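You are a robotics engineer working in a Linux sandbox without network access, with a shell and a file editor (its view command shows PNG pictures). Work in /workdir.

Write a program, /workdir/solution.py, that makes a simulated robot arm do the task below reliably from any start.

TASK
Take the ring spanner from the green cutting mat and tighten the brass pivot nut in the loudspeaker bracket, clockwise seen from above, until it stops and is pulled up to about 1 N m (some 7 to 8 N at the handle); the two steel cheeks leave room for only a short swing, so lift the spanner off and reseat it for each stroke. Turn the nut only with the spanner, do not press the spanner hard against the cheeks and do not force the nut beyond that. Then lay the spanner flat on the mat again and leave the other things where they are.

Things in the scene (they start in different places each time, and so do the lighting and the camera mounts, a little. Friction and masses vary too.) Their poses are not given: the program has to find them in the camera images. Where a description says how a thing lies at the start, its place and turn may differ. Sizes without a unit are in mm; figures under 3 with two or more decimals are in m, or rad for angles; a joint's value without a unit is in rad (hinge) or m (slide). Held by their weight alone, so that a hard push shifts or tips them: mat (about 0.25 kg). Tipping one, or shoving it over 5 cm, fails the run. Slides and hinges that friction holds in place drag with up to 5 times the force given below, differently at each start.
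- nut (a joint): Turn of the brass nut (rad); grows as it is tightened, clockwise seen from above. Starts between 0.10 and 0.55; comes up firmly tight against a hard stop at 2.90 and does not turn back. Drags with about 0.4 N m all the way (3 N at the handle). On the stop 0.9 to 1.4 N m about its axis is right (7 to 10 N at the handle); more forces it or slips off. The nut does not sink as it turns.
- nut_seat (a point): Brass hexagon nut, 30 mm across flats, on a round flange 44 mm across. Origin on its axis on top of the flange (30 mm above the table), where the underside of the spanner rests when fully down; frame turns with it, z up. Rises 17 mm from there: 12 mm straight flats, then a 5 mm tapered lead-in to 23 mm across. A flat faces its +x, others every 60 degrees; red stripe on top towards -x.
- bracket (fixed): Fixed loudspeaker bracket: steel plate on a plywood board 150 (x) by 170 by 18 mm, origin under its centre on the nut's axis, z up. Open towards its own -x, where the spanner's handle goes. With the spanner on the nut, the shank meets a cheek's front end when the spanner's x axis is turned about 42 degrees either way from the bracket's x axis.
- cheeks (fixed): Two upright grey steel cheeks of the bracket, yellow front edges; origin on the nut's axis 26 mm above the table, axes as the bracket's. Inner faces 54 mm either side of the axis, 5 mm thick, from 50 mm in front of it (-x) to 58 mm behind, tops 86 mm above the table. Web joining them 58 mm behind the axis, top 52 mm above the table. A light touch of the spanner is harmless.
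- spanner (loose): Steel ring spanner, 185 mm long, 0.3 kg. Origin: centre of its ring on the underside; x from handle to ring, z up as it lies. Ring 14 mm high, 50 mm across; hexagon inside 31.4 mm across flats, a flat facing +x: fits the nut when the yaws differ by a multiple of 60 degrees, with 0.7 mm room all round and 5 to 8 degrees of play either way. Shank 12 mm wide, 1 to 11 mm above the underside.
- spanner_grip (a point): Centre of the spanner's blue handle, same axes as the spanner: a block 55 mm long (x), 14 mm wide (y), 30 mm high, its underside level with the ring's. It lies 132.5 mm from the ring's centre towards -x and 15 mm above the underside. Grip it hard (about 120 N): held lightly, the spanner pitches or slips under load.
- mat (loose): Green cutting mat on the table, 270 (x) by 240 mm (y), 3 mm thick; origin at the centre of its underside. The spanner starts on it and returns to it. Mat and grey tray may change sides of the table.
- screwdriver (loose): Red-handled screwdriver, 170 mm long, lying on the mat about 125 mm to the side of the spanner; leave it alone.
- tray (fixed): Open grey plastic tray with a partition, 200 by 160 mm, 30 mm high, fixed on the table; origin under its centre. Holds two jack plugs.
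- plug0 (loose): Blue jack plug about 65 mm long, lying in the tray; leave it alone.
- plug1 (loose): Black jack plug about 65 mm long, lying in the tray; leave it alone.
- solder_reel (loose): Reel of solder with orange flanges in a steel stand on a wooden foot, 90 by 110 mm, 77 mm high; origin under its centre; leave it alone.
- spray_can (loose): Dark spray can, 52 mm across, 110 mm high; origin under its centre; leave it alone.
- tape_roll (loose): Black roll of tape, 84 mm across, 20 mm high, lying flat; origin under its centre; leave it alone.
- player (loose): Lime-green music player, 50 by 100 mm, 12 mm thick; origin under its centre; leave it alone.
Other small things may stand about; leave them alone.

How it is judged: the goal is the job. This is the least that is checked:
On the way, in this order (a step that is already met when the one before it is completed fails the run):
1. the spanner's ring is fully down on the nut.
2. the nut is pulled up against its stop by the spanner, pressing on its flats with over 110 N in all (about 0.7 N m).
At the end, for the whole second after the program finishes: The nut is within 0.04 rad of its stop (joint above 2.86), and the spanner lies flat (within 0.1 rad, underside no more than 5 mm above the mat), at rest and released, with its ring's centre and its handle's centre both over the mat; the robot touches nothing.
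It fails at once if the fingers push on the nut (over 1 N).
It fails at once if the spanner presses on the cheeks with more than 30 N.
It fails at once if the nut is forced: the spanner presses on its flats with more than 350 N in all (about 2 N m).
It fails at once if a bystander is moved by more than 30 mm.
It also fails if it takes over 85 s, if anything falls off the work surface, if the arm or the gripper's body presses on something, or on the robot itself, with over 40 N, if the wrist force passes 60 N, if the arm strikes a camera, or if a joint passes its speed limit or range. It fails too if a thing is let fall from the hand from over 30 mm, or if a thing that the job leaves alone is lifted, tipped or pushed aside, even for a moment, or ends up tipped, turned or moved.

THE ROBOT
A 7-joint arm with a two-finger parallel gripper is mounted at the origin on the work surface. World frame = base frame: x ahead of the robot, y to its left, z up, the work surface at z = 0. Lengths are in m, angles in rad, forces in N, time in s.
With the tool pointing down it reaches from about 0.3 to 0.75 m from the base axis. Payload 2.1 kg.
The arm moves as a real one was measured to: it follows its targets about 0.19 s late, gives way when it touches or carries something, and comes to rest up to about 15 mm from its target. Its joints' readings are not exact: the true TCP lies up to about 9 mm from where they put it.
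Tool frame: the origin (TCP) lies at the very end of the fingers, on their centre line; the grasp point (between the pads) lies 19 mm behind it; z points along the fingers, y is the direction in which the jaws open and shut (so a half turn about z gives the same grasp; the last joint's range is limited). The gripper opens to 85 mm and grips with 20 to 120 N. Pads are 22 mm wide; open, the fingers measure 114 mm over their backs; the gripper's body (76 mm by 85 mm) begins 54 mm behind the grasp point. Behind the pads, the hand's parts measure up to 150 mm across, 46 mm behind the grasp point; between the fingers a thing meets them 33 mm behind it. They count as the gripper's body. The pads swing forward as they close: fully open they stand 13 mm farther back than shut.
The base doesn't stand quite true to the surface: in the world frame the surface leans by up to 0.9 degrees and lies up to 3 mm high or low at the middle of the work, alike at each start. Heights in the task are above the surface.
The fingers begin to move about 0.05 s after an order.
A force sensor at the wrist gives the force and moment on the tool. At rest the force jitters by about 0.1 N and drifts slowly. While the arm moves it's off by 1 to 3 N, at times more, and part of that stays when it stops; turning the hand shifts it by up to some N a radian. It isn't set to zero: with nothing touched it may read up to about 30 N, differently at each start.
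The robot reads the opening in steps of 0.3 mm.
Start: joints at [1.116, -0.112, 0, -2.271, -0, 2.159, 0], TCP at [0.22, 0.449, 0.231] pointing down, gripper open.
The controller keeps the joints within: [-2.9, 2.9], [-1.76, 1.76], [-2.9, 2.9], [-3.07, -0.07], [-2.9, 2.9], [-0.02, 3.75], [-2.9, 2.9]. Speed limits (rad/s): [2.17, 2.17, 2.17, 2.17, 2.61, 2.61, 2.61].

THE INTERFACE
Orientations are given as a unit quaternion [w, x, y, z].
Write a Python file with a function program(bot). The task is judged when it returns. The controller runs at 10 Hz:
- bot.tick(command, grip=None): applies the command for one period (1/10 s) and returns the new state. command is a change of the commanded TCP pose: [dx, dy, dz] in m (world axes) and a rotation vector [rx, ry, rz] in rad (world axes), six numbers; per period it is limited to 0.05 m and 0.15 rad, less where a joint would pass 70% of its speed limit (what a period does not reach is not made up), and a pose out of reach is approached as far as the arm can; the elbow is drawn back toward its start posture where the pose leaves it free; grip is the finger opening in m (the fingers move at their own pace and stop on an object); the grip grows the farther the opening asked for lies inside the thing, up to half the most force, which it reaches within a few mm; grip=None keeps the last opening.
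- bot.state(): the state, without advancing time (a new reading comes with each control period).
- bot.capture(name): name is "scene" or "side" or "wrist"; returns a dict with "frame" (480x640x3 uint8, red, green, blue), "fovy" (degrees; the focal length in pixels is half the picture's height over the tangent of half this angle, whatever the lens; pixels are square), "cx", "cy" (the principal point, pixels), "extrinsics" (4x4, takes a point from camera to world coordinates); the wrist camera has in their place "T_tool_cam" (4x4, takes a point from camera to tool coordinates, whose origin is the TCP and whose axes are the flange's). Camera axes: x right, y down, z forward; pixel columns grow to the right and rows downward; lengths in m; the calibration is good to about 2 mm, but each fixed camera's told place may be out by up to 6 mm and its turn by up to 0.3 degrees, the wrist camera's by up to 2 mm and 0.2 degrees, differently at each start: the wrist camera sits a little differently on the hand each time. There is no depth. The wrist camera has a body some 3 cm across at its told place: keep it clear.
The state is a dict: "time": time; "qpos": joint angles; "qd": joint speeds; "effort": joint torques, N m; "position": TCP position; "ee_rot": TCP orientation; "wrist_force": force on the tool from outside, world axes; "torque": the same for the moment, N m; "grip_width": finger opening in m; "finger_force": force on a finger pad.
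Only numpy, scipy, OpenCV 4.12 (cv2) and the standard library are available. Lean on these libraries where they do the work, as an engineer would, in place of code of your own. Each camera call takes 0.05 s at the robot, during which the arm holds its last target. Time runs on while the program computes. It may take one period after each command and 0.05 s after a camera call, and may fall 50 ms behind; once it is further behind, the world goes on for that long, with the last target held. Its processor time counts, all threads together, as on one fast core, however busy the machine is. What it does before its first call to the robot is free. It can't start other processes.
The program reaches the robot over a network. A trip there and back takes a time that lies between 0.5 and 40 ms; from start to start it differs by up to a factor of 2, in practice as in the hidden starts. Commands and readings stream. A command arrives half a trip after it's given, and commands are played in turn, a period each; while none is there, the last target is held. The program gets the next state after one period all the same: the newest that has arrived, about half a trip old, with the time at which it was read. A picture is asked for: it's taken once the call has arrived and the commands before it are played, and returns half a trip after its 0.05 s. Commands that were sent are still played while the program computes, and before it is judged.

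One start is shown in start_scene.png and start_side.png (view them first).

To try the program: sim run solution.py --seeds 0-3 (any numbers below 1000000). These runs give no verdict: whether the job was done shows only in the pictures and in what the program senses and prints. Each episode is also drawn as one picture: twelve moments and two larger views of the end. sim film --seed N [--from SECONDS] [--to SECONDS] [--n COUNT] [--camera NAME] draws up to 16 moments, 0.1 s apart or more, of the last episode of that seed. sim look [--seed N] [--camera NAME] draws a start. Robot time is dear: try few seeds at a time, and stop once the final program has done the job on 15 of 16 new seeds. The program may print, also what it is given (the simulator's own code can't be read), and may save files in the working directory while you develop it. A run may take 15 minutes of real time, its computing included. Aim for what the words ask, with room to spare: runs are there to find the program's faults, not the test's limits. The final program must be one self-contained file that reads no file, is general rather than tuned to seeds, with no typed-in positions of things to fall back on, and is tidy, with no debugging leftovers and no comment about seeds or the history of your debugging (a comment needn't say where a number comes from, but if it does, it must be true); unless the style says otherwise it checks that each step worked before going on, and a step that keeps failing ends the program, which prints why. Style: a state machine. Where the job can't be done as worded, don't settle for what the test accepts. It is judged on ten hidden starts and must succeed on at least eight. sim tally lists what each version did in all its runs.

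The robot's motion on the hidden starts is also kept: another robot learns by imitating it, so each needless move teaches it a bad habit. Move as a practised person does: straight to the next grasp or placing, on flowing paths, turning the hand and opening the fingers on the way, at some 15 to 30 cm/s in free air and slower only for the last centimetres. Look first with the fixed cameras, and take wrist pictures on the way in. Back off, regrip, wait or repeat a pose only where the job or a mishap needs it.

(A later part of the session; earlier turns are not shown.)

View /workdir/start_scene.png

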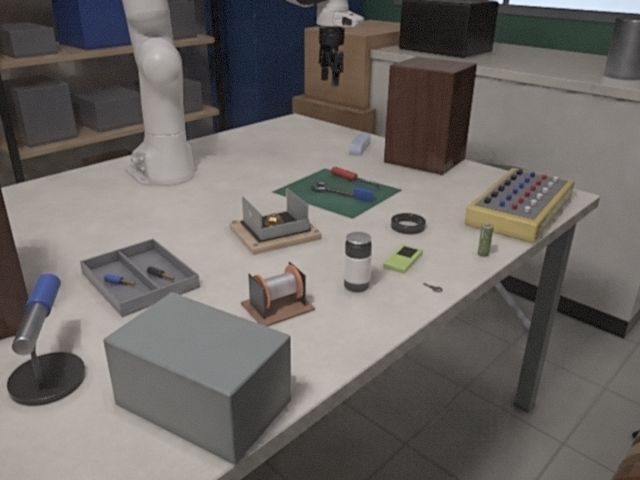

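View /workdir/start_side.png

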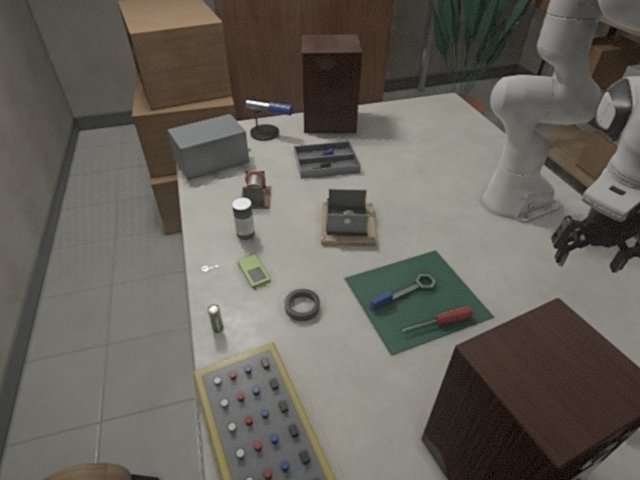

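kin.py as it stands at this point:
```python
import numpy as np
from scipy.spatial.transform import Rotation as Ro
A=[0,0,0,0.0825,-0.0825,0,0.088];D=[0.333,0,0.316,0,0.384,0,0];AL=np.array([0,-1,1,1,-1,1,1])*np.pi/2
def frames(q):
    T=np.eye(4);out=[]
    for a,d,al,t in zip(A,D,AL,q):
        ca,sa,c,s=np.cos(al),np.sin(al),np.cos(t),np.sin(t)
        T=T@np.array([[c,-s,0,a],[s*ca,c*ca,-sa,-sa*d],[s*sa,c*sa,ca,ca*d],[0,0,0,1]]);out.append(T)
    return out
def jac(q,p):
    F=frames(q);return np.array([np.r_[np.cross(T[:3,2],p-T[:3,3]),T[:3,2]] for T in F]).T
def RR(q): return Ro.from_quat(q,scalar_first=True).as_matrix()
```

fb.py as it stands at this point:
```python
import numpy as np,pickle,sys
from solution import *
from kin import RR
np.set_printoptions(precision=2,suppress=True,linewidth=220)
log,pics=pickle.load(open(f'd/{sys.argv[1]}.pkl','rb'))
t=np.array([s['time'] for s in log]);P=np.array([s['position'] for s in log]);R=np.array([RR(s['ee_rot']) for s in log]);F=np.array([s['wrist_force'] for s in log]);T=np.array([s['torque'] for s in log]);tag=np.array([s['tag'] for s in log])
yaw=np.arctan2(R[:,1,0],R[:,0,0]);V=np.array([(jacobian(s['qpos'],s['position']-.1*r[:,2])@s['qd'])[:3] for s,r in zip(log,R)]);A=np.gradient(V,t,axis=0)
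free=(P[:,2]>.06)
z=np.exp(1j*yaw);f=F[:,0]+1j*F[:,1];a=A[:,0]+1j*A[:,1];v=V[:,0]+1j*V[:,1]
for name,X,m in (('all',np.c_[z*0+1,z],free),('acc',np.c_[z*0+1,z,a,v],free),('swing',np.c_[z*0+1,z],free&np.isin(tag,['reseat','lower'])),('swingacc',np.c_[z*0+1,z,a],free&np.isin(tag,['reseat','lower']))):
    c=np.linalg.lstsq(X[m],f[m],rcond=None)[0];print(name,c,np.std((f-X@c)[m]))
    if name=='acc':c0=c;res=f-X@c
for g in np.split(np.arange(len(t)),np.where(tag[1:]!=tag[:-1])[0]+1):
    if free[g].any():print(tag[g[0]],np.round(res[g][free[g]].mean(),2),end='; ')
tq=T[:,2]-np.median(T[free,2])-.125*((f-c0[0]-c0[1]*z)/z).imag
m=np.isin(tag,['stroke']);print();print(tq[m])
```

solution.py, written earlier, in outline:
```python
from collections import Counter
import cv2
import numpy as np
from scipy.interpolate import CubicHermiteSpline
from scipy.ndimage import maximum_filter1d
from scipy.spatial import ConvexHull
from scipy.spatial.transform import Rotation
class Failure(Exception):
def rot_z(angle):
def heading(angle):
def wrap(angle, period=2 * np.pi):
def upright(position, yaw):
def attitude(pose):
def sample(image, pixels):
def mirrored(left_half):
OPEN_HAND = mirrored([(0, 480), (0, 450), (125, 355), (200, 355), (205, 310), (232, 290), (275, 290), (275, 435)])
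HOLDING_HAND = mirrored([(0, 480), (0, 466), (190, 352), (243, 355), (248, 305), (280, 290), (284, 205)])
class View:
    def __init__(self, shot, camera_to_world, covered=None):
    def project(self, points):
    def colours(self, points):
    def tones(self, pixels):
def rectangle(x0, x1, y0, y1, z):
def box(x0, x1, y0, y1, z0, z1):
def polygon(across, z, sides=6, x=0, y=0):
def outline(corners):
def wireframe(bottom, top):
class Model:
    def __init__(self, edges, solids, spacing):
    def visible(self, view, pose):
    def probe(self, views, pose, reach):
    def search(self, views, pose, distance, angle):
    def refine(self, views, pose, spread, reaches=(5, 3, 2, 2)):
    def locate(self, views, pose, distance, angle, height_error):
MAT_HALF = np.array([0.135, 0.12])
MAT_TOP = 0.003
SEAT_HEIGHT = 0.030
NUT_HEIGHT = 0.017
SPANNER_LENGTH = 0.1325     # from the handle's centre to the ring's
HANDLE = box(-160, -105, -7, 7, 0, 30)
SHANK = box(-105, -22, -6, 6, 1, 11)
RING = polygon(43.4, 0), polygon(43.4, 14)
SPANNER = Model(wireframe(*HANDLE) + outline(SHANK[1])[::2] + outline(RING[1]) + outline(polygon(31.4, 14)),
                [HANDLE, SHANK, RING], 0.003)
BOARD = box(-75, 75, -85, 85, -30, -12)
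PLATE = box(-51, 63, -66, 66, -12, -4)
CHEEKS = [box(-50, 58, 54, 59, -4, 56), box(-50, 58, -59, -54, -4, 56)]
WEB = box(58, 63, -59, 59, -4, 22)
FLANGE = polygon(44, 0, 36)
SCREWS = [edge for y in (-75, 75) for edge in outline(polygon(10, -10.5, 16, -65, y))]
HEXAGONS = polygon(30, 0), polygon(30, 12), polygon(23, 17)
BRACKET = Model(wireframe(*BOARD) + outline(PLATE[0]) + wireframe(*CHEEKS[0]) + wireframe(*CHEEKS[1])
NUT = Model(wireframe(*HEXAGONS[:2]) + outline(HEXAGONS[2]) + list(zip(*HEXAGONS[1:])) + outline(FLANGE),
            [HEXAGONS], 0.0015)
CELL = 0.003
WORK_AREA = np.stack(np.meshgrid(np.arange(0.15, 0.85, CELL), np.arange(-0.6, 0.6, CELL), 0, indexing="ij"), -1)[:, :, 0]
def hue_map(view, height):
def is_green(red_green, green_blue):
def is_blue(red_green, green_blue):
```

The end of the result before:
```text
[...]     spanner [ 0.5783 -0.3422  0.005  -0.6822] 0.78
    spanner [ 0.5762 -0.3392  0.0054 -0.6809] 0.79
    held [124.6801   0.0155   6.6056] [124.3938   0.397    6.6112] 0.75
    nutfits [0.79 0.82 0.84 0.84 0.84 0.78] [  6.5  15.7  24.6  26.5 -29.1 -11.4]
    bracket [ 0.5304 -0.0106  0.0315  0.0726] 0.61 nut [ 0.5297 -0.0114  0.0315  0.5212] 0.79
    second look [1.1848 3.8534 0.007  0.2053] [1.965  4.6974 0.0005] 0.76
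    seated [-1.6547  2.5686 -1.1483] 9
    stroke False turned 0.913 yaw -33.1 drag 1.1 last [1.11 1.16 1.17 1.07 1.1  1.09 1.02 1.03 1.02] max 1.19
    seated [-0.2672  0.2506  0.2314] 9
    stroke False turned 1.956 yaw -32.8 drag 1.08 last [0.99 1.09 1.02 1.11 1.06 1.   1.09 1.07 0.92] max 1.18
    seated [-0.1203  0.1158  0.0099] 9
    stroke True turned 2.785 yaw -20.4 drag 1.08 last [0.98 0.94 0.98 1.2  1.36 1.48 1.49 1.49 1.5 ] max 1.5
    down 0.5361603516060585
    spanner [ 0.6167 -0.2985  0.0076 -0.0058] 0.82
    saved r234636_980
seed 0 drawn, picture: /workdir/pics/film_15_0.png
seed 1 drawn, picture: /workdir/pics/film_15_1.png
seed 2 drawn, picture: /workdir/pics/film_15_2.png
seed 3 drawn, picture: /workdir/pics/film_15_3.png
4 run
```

```bash
cd /workdir; cat > eff.py <<'E'
import numpy as np,pickle,sys
from solution import *
from kin import RR
np.set_printoptions(precision=2,suppress=True,linewidth=220)
for f in sys.argv[1:]:
  log,pics=pickle.load(open(f'd/{f}.pkl','rb'))
  st=[i for i,s in enumerate(log) if s['tag']=='stroke'];fr=[s for s in log if s['tag']=='swing_back']
  print(f,'free swing: tau7',np.median([s['effort'][6] for s in fr]).round(2),'Tz',np.median([s['torque'][2] for s in fr]).round(2))
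  for i in st[-62::3]:
    s=log[i];R=RR(s['ee_rot']);print('%.1f yaw %.1f qd7 %.2f'%(s['time'],np.degrees(np.arctan2(R[1,0],R[0,0])),s['qd'][6]),s['effort'][[0,2,4,6]],R.T@s['wrist_force'],s['torque'],'%.1f %.1f'%(s['grip_width']*1e3,s['finger_force']))
E
python3 eff.py r234636_980 r234621_952;  for f in r234636_980 r234621_952 r234640_262; do python3 fb.py $f | head -4; done
```

View /workdir/pics/film_15_2.png

```text
r234636_980 free swing: tau7 -0.46 Tz -0.01
27.0 yaw 11.1 qd7 0.13 [1.19 1.03 1.15 1.14] [1.67 4.66 1.5 ] [-0.68  0.11  0.7 ] 12.9 61.0
27.3 yaw 9.3 qd7 0.13 [1.24 1.01 0.68 1.11] [1.33 4.03 1.54] [-0.69  0.11  0.7 ] 12.9 61.1
27.6 yaw 7.6 qd7 0.13 [1.21 1.08 0.09 1.06] [1.85 4.46 1.99] [-0.69  0.09  0.69] 12.9 61.1
27.9 yaw 6.0 qd7 0.14 [1.18 1.08 0.11 1.09] [1.74 4.12 1.12] [-0.62  0.09  0.7 ] 12.9 61.1
28.2 yaw 4.3 qd7 0.13 [1.14 1.01 0.44 1.12] [2.06 4.23 1.61] [-0.59  0.1   0.69] 12.9 61.1
28.5 yaw 2.5 qd7 0.13 [1.18 0.96 0.69 1.13] [1.77 3.93 1.05] [-0.58  0.13  0.7 ] 12.9 61.1
28.8 yaw 0.8 qd7 0.13 [1.16 1.   0.86 1.11] [1.56 3.83 0.56] [-0.61  0.23  0.69] 12.9 61.1
29.1 yaw -1.0 qd7 0.13 [1.13 1.04 0.9  1.08] [1.57 4.26 0.84] [-0.6   0.27  0.69] 12.9 61.0
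29.4 yaw -2.7 qd7 0.13 [1.15 1.09 0.86 1.1 ] [3.25 3.86 1.67] [-0.59 -0.18  0.7 ] 12.9 61.0
29.7 yaw -4.4 qd7 0.13 [1.14 1.   0.74 1.11] [4.13 3.7  2.82] [-0.59 -0.21  0.7 ] 12.9 60.9
30.0 yaw -6.1 qd7 0.13 [1.12 1.06 0.61 1.11] [3.36 4.08 2.15] [-0.59 -0.05  0.71] 12.9 60.9
30.3 yaw -7.8 qd7 0.13 [1.14 1.03 0.4  1.09] [2.4  4.13 0.31] [-0.57  0.1   0.7 ] 12.9 61.1
30.6 yaw -9.6 qd7 0.13 [1.12 0.98 0.23 1.09] [2.67 4.18 0.81] [-0.56  0.15  0.69] 12.9 61.1
30.9 yaw -11.3 qd7 0.13 [1.13 0.97 0.1  1.06] [2.88 3.85 0.63] [-0.54  0.16  0.69] 12.9 61.1
31.2 yaw -12.9 qd7 0.13 [1.12 0.99 0.04 1.09] [2.66 3.51 1.17] [-0.5   0.14  0.69] 12.9 61.1
31.5 yaw -14.6 qd7 0.13 [1.09 0.99 0.26 1.13] [2.82 3.44 1.48] [-0.47  0.15  0.7 ] 12.9 61.1
31.8 yaw -16.0 qd7 0.07 [1.37 1.17 0.52 1.39] [3.2  5.21 1.12] [-1.11  0.23  0.98] 12.9 62.7
32.1 yaw -16.2 qd7 -0.00 [1.05 0.96 0.84 0.66] [3.07 5.37 0.89] [-1.1   0.25  0.98] 12.9 63.0
32.4 yaw -15.5 qd7 -0.17 [-0.51 -0.48  1.06  0.1 ] [1.42 3.79 0.36] [-0.54  0.45  0.61] 12.9 61.0
32.7 yaw -11.6 qd7 -0.23 [-1.   -1.11  1.26 -0.22] [ 3.61 -0.21  2.3 ] [0.38 0.1  0.16] 12.9 60.1
33.0 yaw -9.8 qd7 -0.03 [-0.88 -0.91  1.12 -0.21] [3.5  0.58 4.19] [0.3  0.04 0.13] 12.9 60.0
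r234621_952 free swing: tau7 -0.45 Tz -0.1
19.4 yaw -8.6 qd7 -0.10 [-0.59 -0.66  0.84 -0.31] [-4.39  5.73  5.29] [ 0.17  0.31 -0.04] 12.9 60.6
22.7 yaw 51.9 qd7 0.00 [-0.48  0.39  1.05  0.03] [-5.26  2.24  0.37] [0.16 0.25 0.07] 12.9 61.3
23.0 yaw 49.4 qd7 0.40 [ 0.55 -0.01  0.82  0.91] [-5.1   1.63 -0.21] [0.46 0.41 0.32] 12.9 61.8
23.3 yaw 41.1 qd7 0.64 [1.48 0.13 0.64 1.26] [-8.03  4.33  0.78] [-0.63  0.43  0.72] 12.9 63.7
23.6 yaw 31.1 qd7 0.80 [1.44 0.01 0.15 1.15] [-8.07  5.58  1.42] [-0.62  0.36  0.63] 12.9 62.8
23.9 yaw 21.6 qd7 0.56 [0.87 0.58 0.73 1.02] [-6.2   5.88  2.8 ] [-0.47  0.22  0.56] 12.9 62.3
24.2 yaw 16.4 qd7 0.20 [0.87 0.66 1.66 1.  ] [-6.05  6.46  2.47] [-0.44  0.19  0.54] 12.9 62.1
24.5 yaw 14.3 qd7 0.14 [1.03 0.84 1.62 1.05] [-5.94  6.9   3.45] [-0.47  0.19  0.54] 12.9 62.1
24.8 yaw 12.5 qd7 0.13 [1.1  1.   1.5  1.01] [-5.48  7.06  3.16] [-0.52  0.19  0.52] 12.9 62.1
25.1 yaw 10.7 qd7 0.13 [1.23 1.16 1.49 0.99] [-6.24  7.32  2.38] [-0.55  0.32  0.5 ] 12.9 62.0
25.4 yaw 8.9 qd7 0.13 [1.27 1.14 1.39 0.95] [-6.73  7.19  2.95] [-0.57  0.36  0.48] 12.9 62.0
25.7 yaw 7.2 qd7 0.13 [1.3  1.22 1.28 0.99] [-6.32  7.74  3.07] [-0.57  0.35  0.48] 12.9 62.0
26.0 yaw 5.4 qd7 0.13 [1.31 1.15 1.06 0.95] [-6.3   7.4   3.24] [-0.6   0.36  0.48] 12.9 61.9
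26.3 yaw 3.6 qd7 0.13 [1.3  1.22 0.72 0.93] [-5.92  7.9   2.77] [-0.59  0.37  0.45] 12.9 61.9
26.6 yaw 1.9 qd7 0.13 [1.31 1.21 0.24 0.98] [-6.37  8.02  2.95] [-0.58  0.37  0.45] 12.9 61.9
26.9 yaw 0.2 qd7 0.14 [ 1.27  1.22 -0.07  0.92] [-6.63  7.86  2.31] [-0.55  0.39  0.45] 12.9 61.9
27.2 yaw -1.0 qd7 0.05 [1.53 1.5  0.44 1.2 ] [-6.09  9.41  2.57] [-1.    0.48  0.74] 12.9 63.6
27.5 yaw -1.1 qd7 -0.02 [0.83 1.03 1.29 0.41] [-6.18  9.49  2.55] [-1.07  0.52  0.74] 12.9 63.8
27.8 yaw -0.2 qd7 -0.17 [-0.51 -0.27  1.57 -0.12] [-5.85  6.89  2.99] [-0.35  0.36  0.26] 12.9 61.2
28.1 yaw 3.4 qd7 -0.23 [-0.69 -0.74  1.16 -0.33] [-3.54  5.11  4.8 ] [ 0.08  0.12 -0.05] 12.9 60.7
28.4 yaw 5.2 qd7 -0.05 [-0.56 -0.66  0.83 -0.31] [-4.56  5.29  5.36] [ 0.06  0.3  -0.06] 12.9 60.7
all [1.34-1.06j 1.61-0.48j] 0.7100078703771627
acc [ 1.48-1.01j  1.45-0.52j -1.85+0.12j -0.02+0.09j] 0.5975902811938616
swing [0.+0.j 0.+0.j] nan
swingacc [0.+0.j 0.+0.j 0.+0.j] nan
all [-2.1 -1.29j -2.24-4.07j] 0.8557771081503562
acc [-2.14-1.25j -2.23-4.17j -1.96+0.j   -0.58+0.3j ] 0.6268090649833695
swing [0.+0.j 0.+0.j] nan
swingacc [0.+0.j 0.+0.j 0.+0.j] nan
all [1.51-1.9j  7.11+2.05j] 0.8051948436874236
acc [ 1.44-1.98j  7.17+2.11j -2.15+0.39j -0.5 +0.23j] 0.6569305292983686
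swing [0.+0.j 0.+0.j] nan
swingacc [0.+0.j 0.+0.j 0.+0.j] nan
numpy/_core/_methods.py:222: RuntimeWarning: Degrees of freedom <= 0 for slice
  ret = _var(a, axis=axis, dtype=dtype, out=out, ddof=ddof,
numpy/_core/_methods.py:180: RuntimeWarning: invalid value encountered in divide
  arrmean = um.true_divide(arrmean, div, out=arrmean,
numpy/_core/_methods.py:214: RuntimeWarning: invalid value encountered in scalar divide
  ret = ret.dtype.type(ret / rcount)
numpy/_core/_methods.py:222: RuntimeWarning: Degrees of freedom <= 0 for slice
  ret = _var(a, axis=axis, dtype=dtype, out=out, ddof=ddof,
numpy/_core/_methods.py:180: RuntimeWarning: invalid value encountered in divide
  arrmean = um.true_divide(arrmean, div, out=arrmean,
numpy/_core/_methods.py:214: RuntimeWarning: invalid value encountered in scalar divide
  ret = ret.dtype.type(ret / rcount)
numpy/_core/_methods.py:222: RuntimeWarning: Degrees of freedom <= 0 for slice
  ret = _var(a, axis=axis, dtype=dtype, out=out, ddof=ddof,
numpy/_core/_methods.py:180: RuntimeWarning: invalid value encountered in divide
  arrmean = um.true_divide(arrmean, div, out=arrmean,
numpy/_core/_methods.py:214: RuntimeWarning: invalid value encountered in scalar divide
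  ret = ret.dtype.type(ret / rcount)
```

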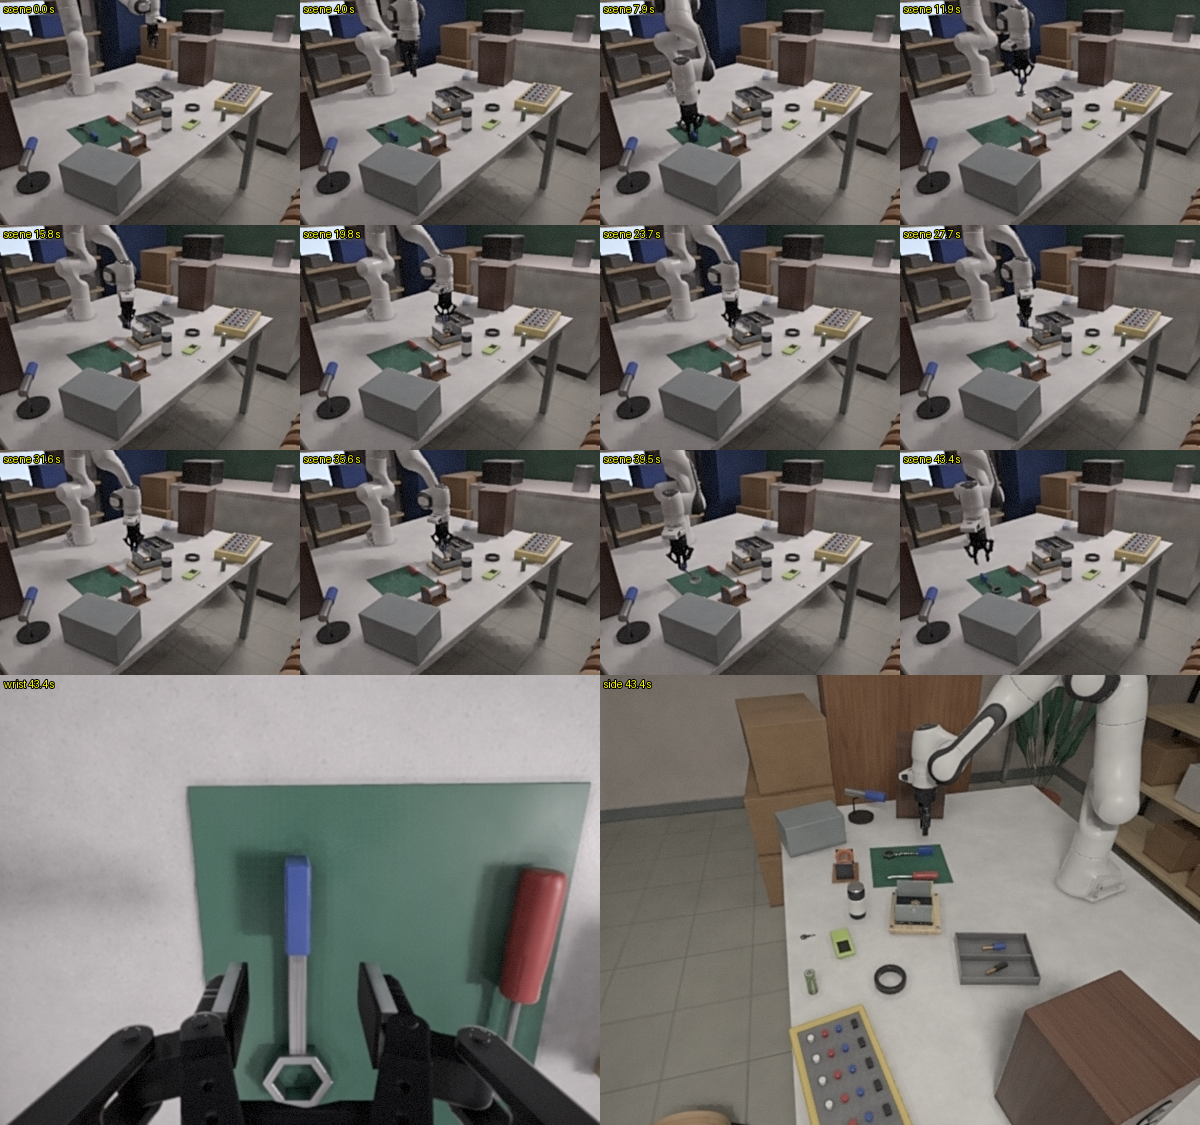

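```bash
cd /workdir; cat > hy.py <<'E'
import numpy as np,pickle,sys,glob
from solution import *
from kin import RR
np.set_printoptions(precision=1,suppress=True,linewidth=220)
def play(l,n,w=.003):
    s=np.zeros(7)
    for a,b in zip(l[:n-1],l[1:n]): s=np.clip(s+(b['qpos']-a['qpos'])/w,-1,1)
    return s
for f in sys.argv[1:]:
  log,pics=pickle.load(open(f'd/{f}.pkl','rb'));print(f)
  for n,a,c,b,k,tag in pics[2:]:
    print('  %-9s'%tag,'dt %.3f'%(b['time']-a['time']),'v',(b['position']-a['position'])/(b['time']-a['time'])*1e3,play(log,k),a['effort'][[0,2,4]])
  for k in [i for i in range(1,len(log)) if log[i]['tag']=='stroke' and log[i-1]['tag']=='lower']: print('  seat',play(log,k),log[k-1]['effort'][[0,2,4]])
  q=np.array([s['qpos'] for s in log]);qd=np.array([s['qd'] for s in log]);t=np.array([s['time'] for s in log])
log,pics=pickle.load(open(f'd/{sys.argv[1]}.pkl','rb'))
k=[p[4] for p in pics if p[5]=='carry'][0]
for i in range(k,k+45,2):
    s=log[i];R=RR(s['ee_rot']);w=log[i+1]['wanted'];pt=np.array([.1243,0,.0068]);print(s['tag'],(s['position']+R@pt)*1e3,(w[0]+w[1]@pt)*1e3,s['qpos'][[0,2,4,6]]*1e3,s['wrist_force'])
E
python3 hy.py r234640_262 r234621_952 r234651_195 r234636_980
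```

```text
r234640_262
  reach     dt 0.067 v [ 16.  -52.  -76.6] [-1.  1.  1.  1.  1.  1. -1.] [-0.6  0.7  1.3]
  reach     dt 0.067 v [ 10.3 -12.3 -79. ] [-1.  1.  1.  1.  1.  1. -1.] [-1.1 -3.2  1.3]
  grasp     dt 0.058 v [-0.3 -4.1  0.9] [-1.   0.9  1.   1.  -1.   1.   1. ] [-0.7 -2.4 -0.6]
  carry     dt 0.058 v [ 50.3 152.5 -22. ] [ 1.  1.  1.  1.  1. -1.  1.] [ 0.1 -0.5  0.6]
  approach  dt 0.058 v [  0.2 -10.  -81.8] [ 1.   1.  -1.  -1.  -0.4  1.  -1. ] [ 0.8 -1.1 -0.4]
  release   dt 0.058 v [-12.9  12.5 -30.2] [-1.  -0.4  1.   0.1 -1.  -1.   1. ] [-0.8 -0.1 -0.4]
  seat [ 1.   1.  -1.  -0.8 -1.   1.   1. ] [ 0.2 -0.7  0.2]
  seat [-1.  1.  1. -0.  1.  1. -1.] [-0.5  0.7  1.3]
  seat [-1.   1.   1.   0.5  0.6  1.  -1. ] [-0.5  0.7  1.2]
r234621_952
  reach     dt 0.058 v [ 61.8 -75.8 -86.5] [-1.  1. -1.  1.  1.  1.  1.] [0.7 0.7 1.3]
  reach     dt 0.058 v [ 11.4   6.4 -74.8] [-1.  1.  1.  1.  1.  1. -1.] [-0.5 -0.5  1.3]
  grasp     dt 0.058 v [-0.  0. -0.] [-1.   0.8  1.  -1.   1.   1.  -1. ] [-0.3 -0.1  0.1]
  carry     dt 0.067 v [ -93.5 -219.2   83. ] [-1. -1. -1. -1. -1. -1. -1.] [ 0.2  0.3 -0.3]
  approach  dt 0.067 v [  3.   -3.4 -82.6] [-1.  1. -1. -1.  1.  1. -1.] [-0.5  1.6  1.4]
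  release   dt 0.058 v [-12.4  -5.  -31. ] [ 1.  -0.1 -1.  -0.1  1.  -1.  -1. ] [ 0.9 -0.   1.1]
  seat [-1.  1.  1. -1.  1.  1. -1.] [-0.7  0.2  1.2]
  seat [-1.  1.  1.  1.  1.  1. -1.] [-0.7  0.3  1.2]
  seat [-1.  1.  1.  1.  1.  1. -1.] [-0.6  0.5  1.1]
r234651_195
  reach     dt 0.067 v [ 15.9 -26.4 -75.4] [-1.   1.  -0.7  1.   1.   1.   1. ] [-0.5 -1.3  1.3]
  reach     dt 0.067 v [  0.1  -6.2 -71.2] [-1.   1.   1.   0.4  1.   1.   1. ] [-0.8 -1.9  1.3]
  grasp     dt 0.067 v [ 0.3 -0.1  0.1] [-1.  1.  1.  1.  1.  1.  1.] [-0.5 -1.6  0.2]
  carry     dt 0.067 v [ 10.8  55.7 -16.9] [ 1.  1. -1. -1.  1.  1. -1.] [1.  0.2 1.1]
  approach  dt 0.067 v [ -0.3   1.8 -83. ] [ 1.  1. -1. -1.  1.  1. -1.] [ 0.9 -0.8  1.2]
  release   dt 0.058 v [-12.8   4.6 -31.6] [-1.  -0.3  1.   0.9 -1.  -1.   1. ] [-0.8 -0.1 -0.4]
  seat [ 1.  1. -1. -1. -1.  1.  1.] [ 0.4 -0.9 -0.4]
  seat [-1.   1.   1.   0.7  1.   1.  -1. ] [-0.6  0.6  1.2]
  seat [-1.  1.  1.  1.  1.  1. -1.] [-0.3  0.8  1.2]
r234636_980
  reach     dt 0.067 v [ 29.3 -47.1 -77.3] [-1.  1.  1.  1.  1.  1. -1.] [-0.2 -0.3  1.3]
  reach     dt 0.067 v [  7.8  -1.6 -71.9] [-1.  1.  1.  1.  1.  1. -1.] [-0.8 -1.9  1.3]
  grasp     dt 0.067 v [-1.2 -1.4 -0.2] [-1.   0.8  1.   0.9  0.2  1.  -0.9] [-0.6 -1.4 -0.6]
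  carry     dt 0.058 v [-11.6 119.4  -5.1] [ 1. -1.  1. -1. -1. -1. -1.] [ 0.1 -0.2  0.1]
  approach  dt 0.058 v [  0.7   7.5 -82.7] [ 1.   1.  -1.  -1.   0.2  1.  -1. ] [ 0.7 -0.5  1. ]
  release   dt 0.058 v [-12.5   3.4 -31. ] [-1.  -0.1  1.   0.9 -1.  -1.   1. ] [-0.8 -0.  -0.2]
  seat [ 1.   1.  -1.  -1.  -1.   1.   0.4] [ 0.4 -0.2 -0.4]
  seat [-1.  1.  1.  1.  1.  1. -1.] [-0.6  0.5  1.3]
  seat [-1.  1.  1.  1.  1.  1. -1.] [-0.5  0.5  1.2]
approach [613.5 -49.1 164.9] [615.5 -35.6 162.1] [-257.   234.7   23.   288. ] [  9.7  -1.3 -11.5]
approach [614.  -33.7 161.9] [610.3 -10.2 158.9] [-231.2  236.8   22.7  304.4] [  8.4  -2.7 -11.4]
approach [611.3 -10.2 159.5] [600.8  14.9 153.7] [-195.7  237.4   21.6  287.8] [  9.6  -1.8 -11.1]
approach [602.   17.5 154. ] [591.6  34.1 145.8] [-157.8  237.4   21.6  233.7] [  8.8  -1.2 -11.2]
approach [591.8  35.  146.7] [587.6  41.7 134. ] [-133.5  233.7   21.6  173.8] [  8.5  -0.7 -11.2]
approach [587.2  39.8 135.9] [587.3  42.2 117.6] [-117.9  220.1   21.6  142.3] [  9.   -0.4 -10.5]
approach [586.7  38.9 115.5] [587.9  41.5 100.9] [-106.5  205.     7.1  142.8] [  9.   -0.7 -11.9]
approach [587.5  40.3 101.8] [588.9  42.3  87.3] [-95.9 196.   -3.  151.4] [  8.3  -0.3 -11.8]
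approach [588.4  42.9  89.7] [590.1  44.   76.9] [-80.7 185.1 -12.1 163.4] [  8.4  -0.3 -11.4]
approach [589.1  44.7  78.8] [591.2  45.9  68.8] [-66.6 173.2 -19.9 171.6] [  8.8  -0.1 -11.4]
approach [589.6  46.3  70.3] [591.9  47.2  62.6] [-53.2 161.9 -25.  176.8] [  8.9  -0.9 -11.4]
touch [590.3  47.8  64.3] [592.   47.4  57.5] [-40.2 151.  -28.3 180.5] [  9.2  -0.4 -11.8]
touch [591.6  47.6  59.7] [592.   47.4  52.5] [-29.7 139.4 -30.6 181.7] [  9.1  -0.3 -11.3]
touch [591.8  46.6  54.3] [592.   47.4  47.5] [-20.7 128.1 -33.  182.3] [  9.   -0.  -11.5]
touch [592.   48.6  50. ] [592.   47.4  42.5] [ -9.8 120.2 -34.  183.3] [ 6.5  0.6 -8.4]
lower [591.1  49.2  48.2] [590.6  47.7  41.7] [  0.4 111.9 -34.3 185. ] [ 4.4  0.5 -6.5]
lower [590.8  49.4  47.9] [588.6  48.   42.1] [  7.6 105.4 -34.3 185. ] [ 5.9  0.4 -6.9]
lower [589.8  49.   47.3] [587.8  48.1  41. ] [ 12.5 100.2 -34.3 185. ] [  9.8   0.6 -11.6]
lower [589.8  49.1  46.5] [587.9  48.2  36.3] [ 17.7  95.3 -34.3 185. ] [  9.4   0.5 -10.5]
lower [589.6  49.4  40.8] [587.9  48.3  32.3] [ 23.6  89.4 -34.3 185. ] [  9.4   1.1 -11.2]
lower [589.9  49.5  36.3] [588.   48.5  27.5] [ 29.5  83.3 -34.3 185. ] [ 7.8  0.3 -8.4]
stroke [590.3  49.7  35.9] [587.9  48.6  27.1] [ 37.2  76.2 -34.3 185. ] [ 6.4  0.7 -7. ]
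stroke [590.5  49.5  36.3] [587.9  48.6  28. ] [ 47.1  71.3 -34.3 208.9] [ 7.4  1.  -8. ]
```

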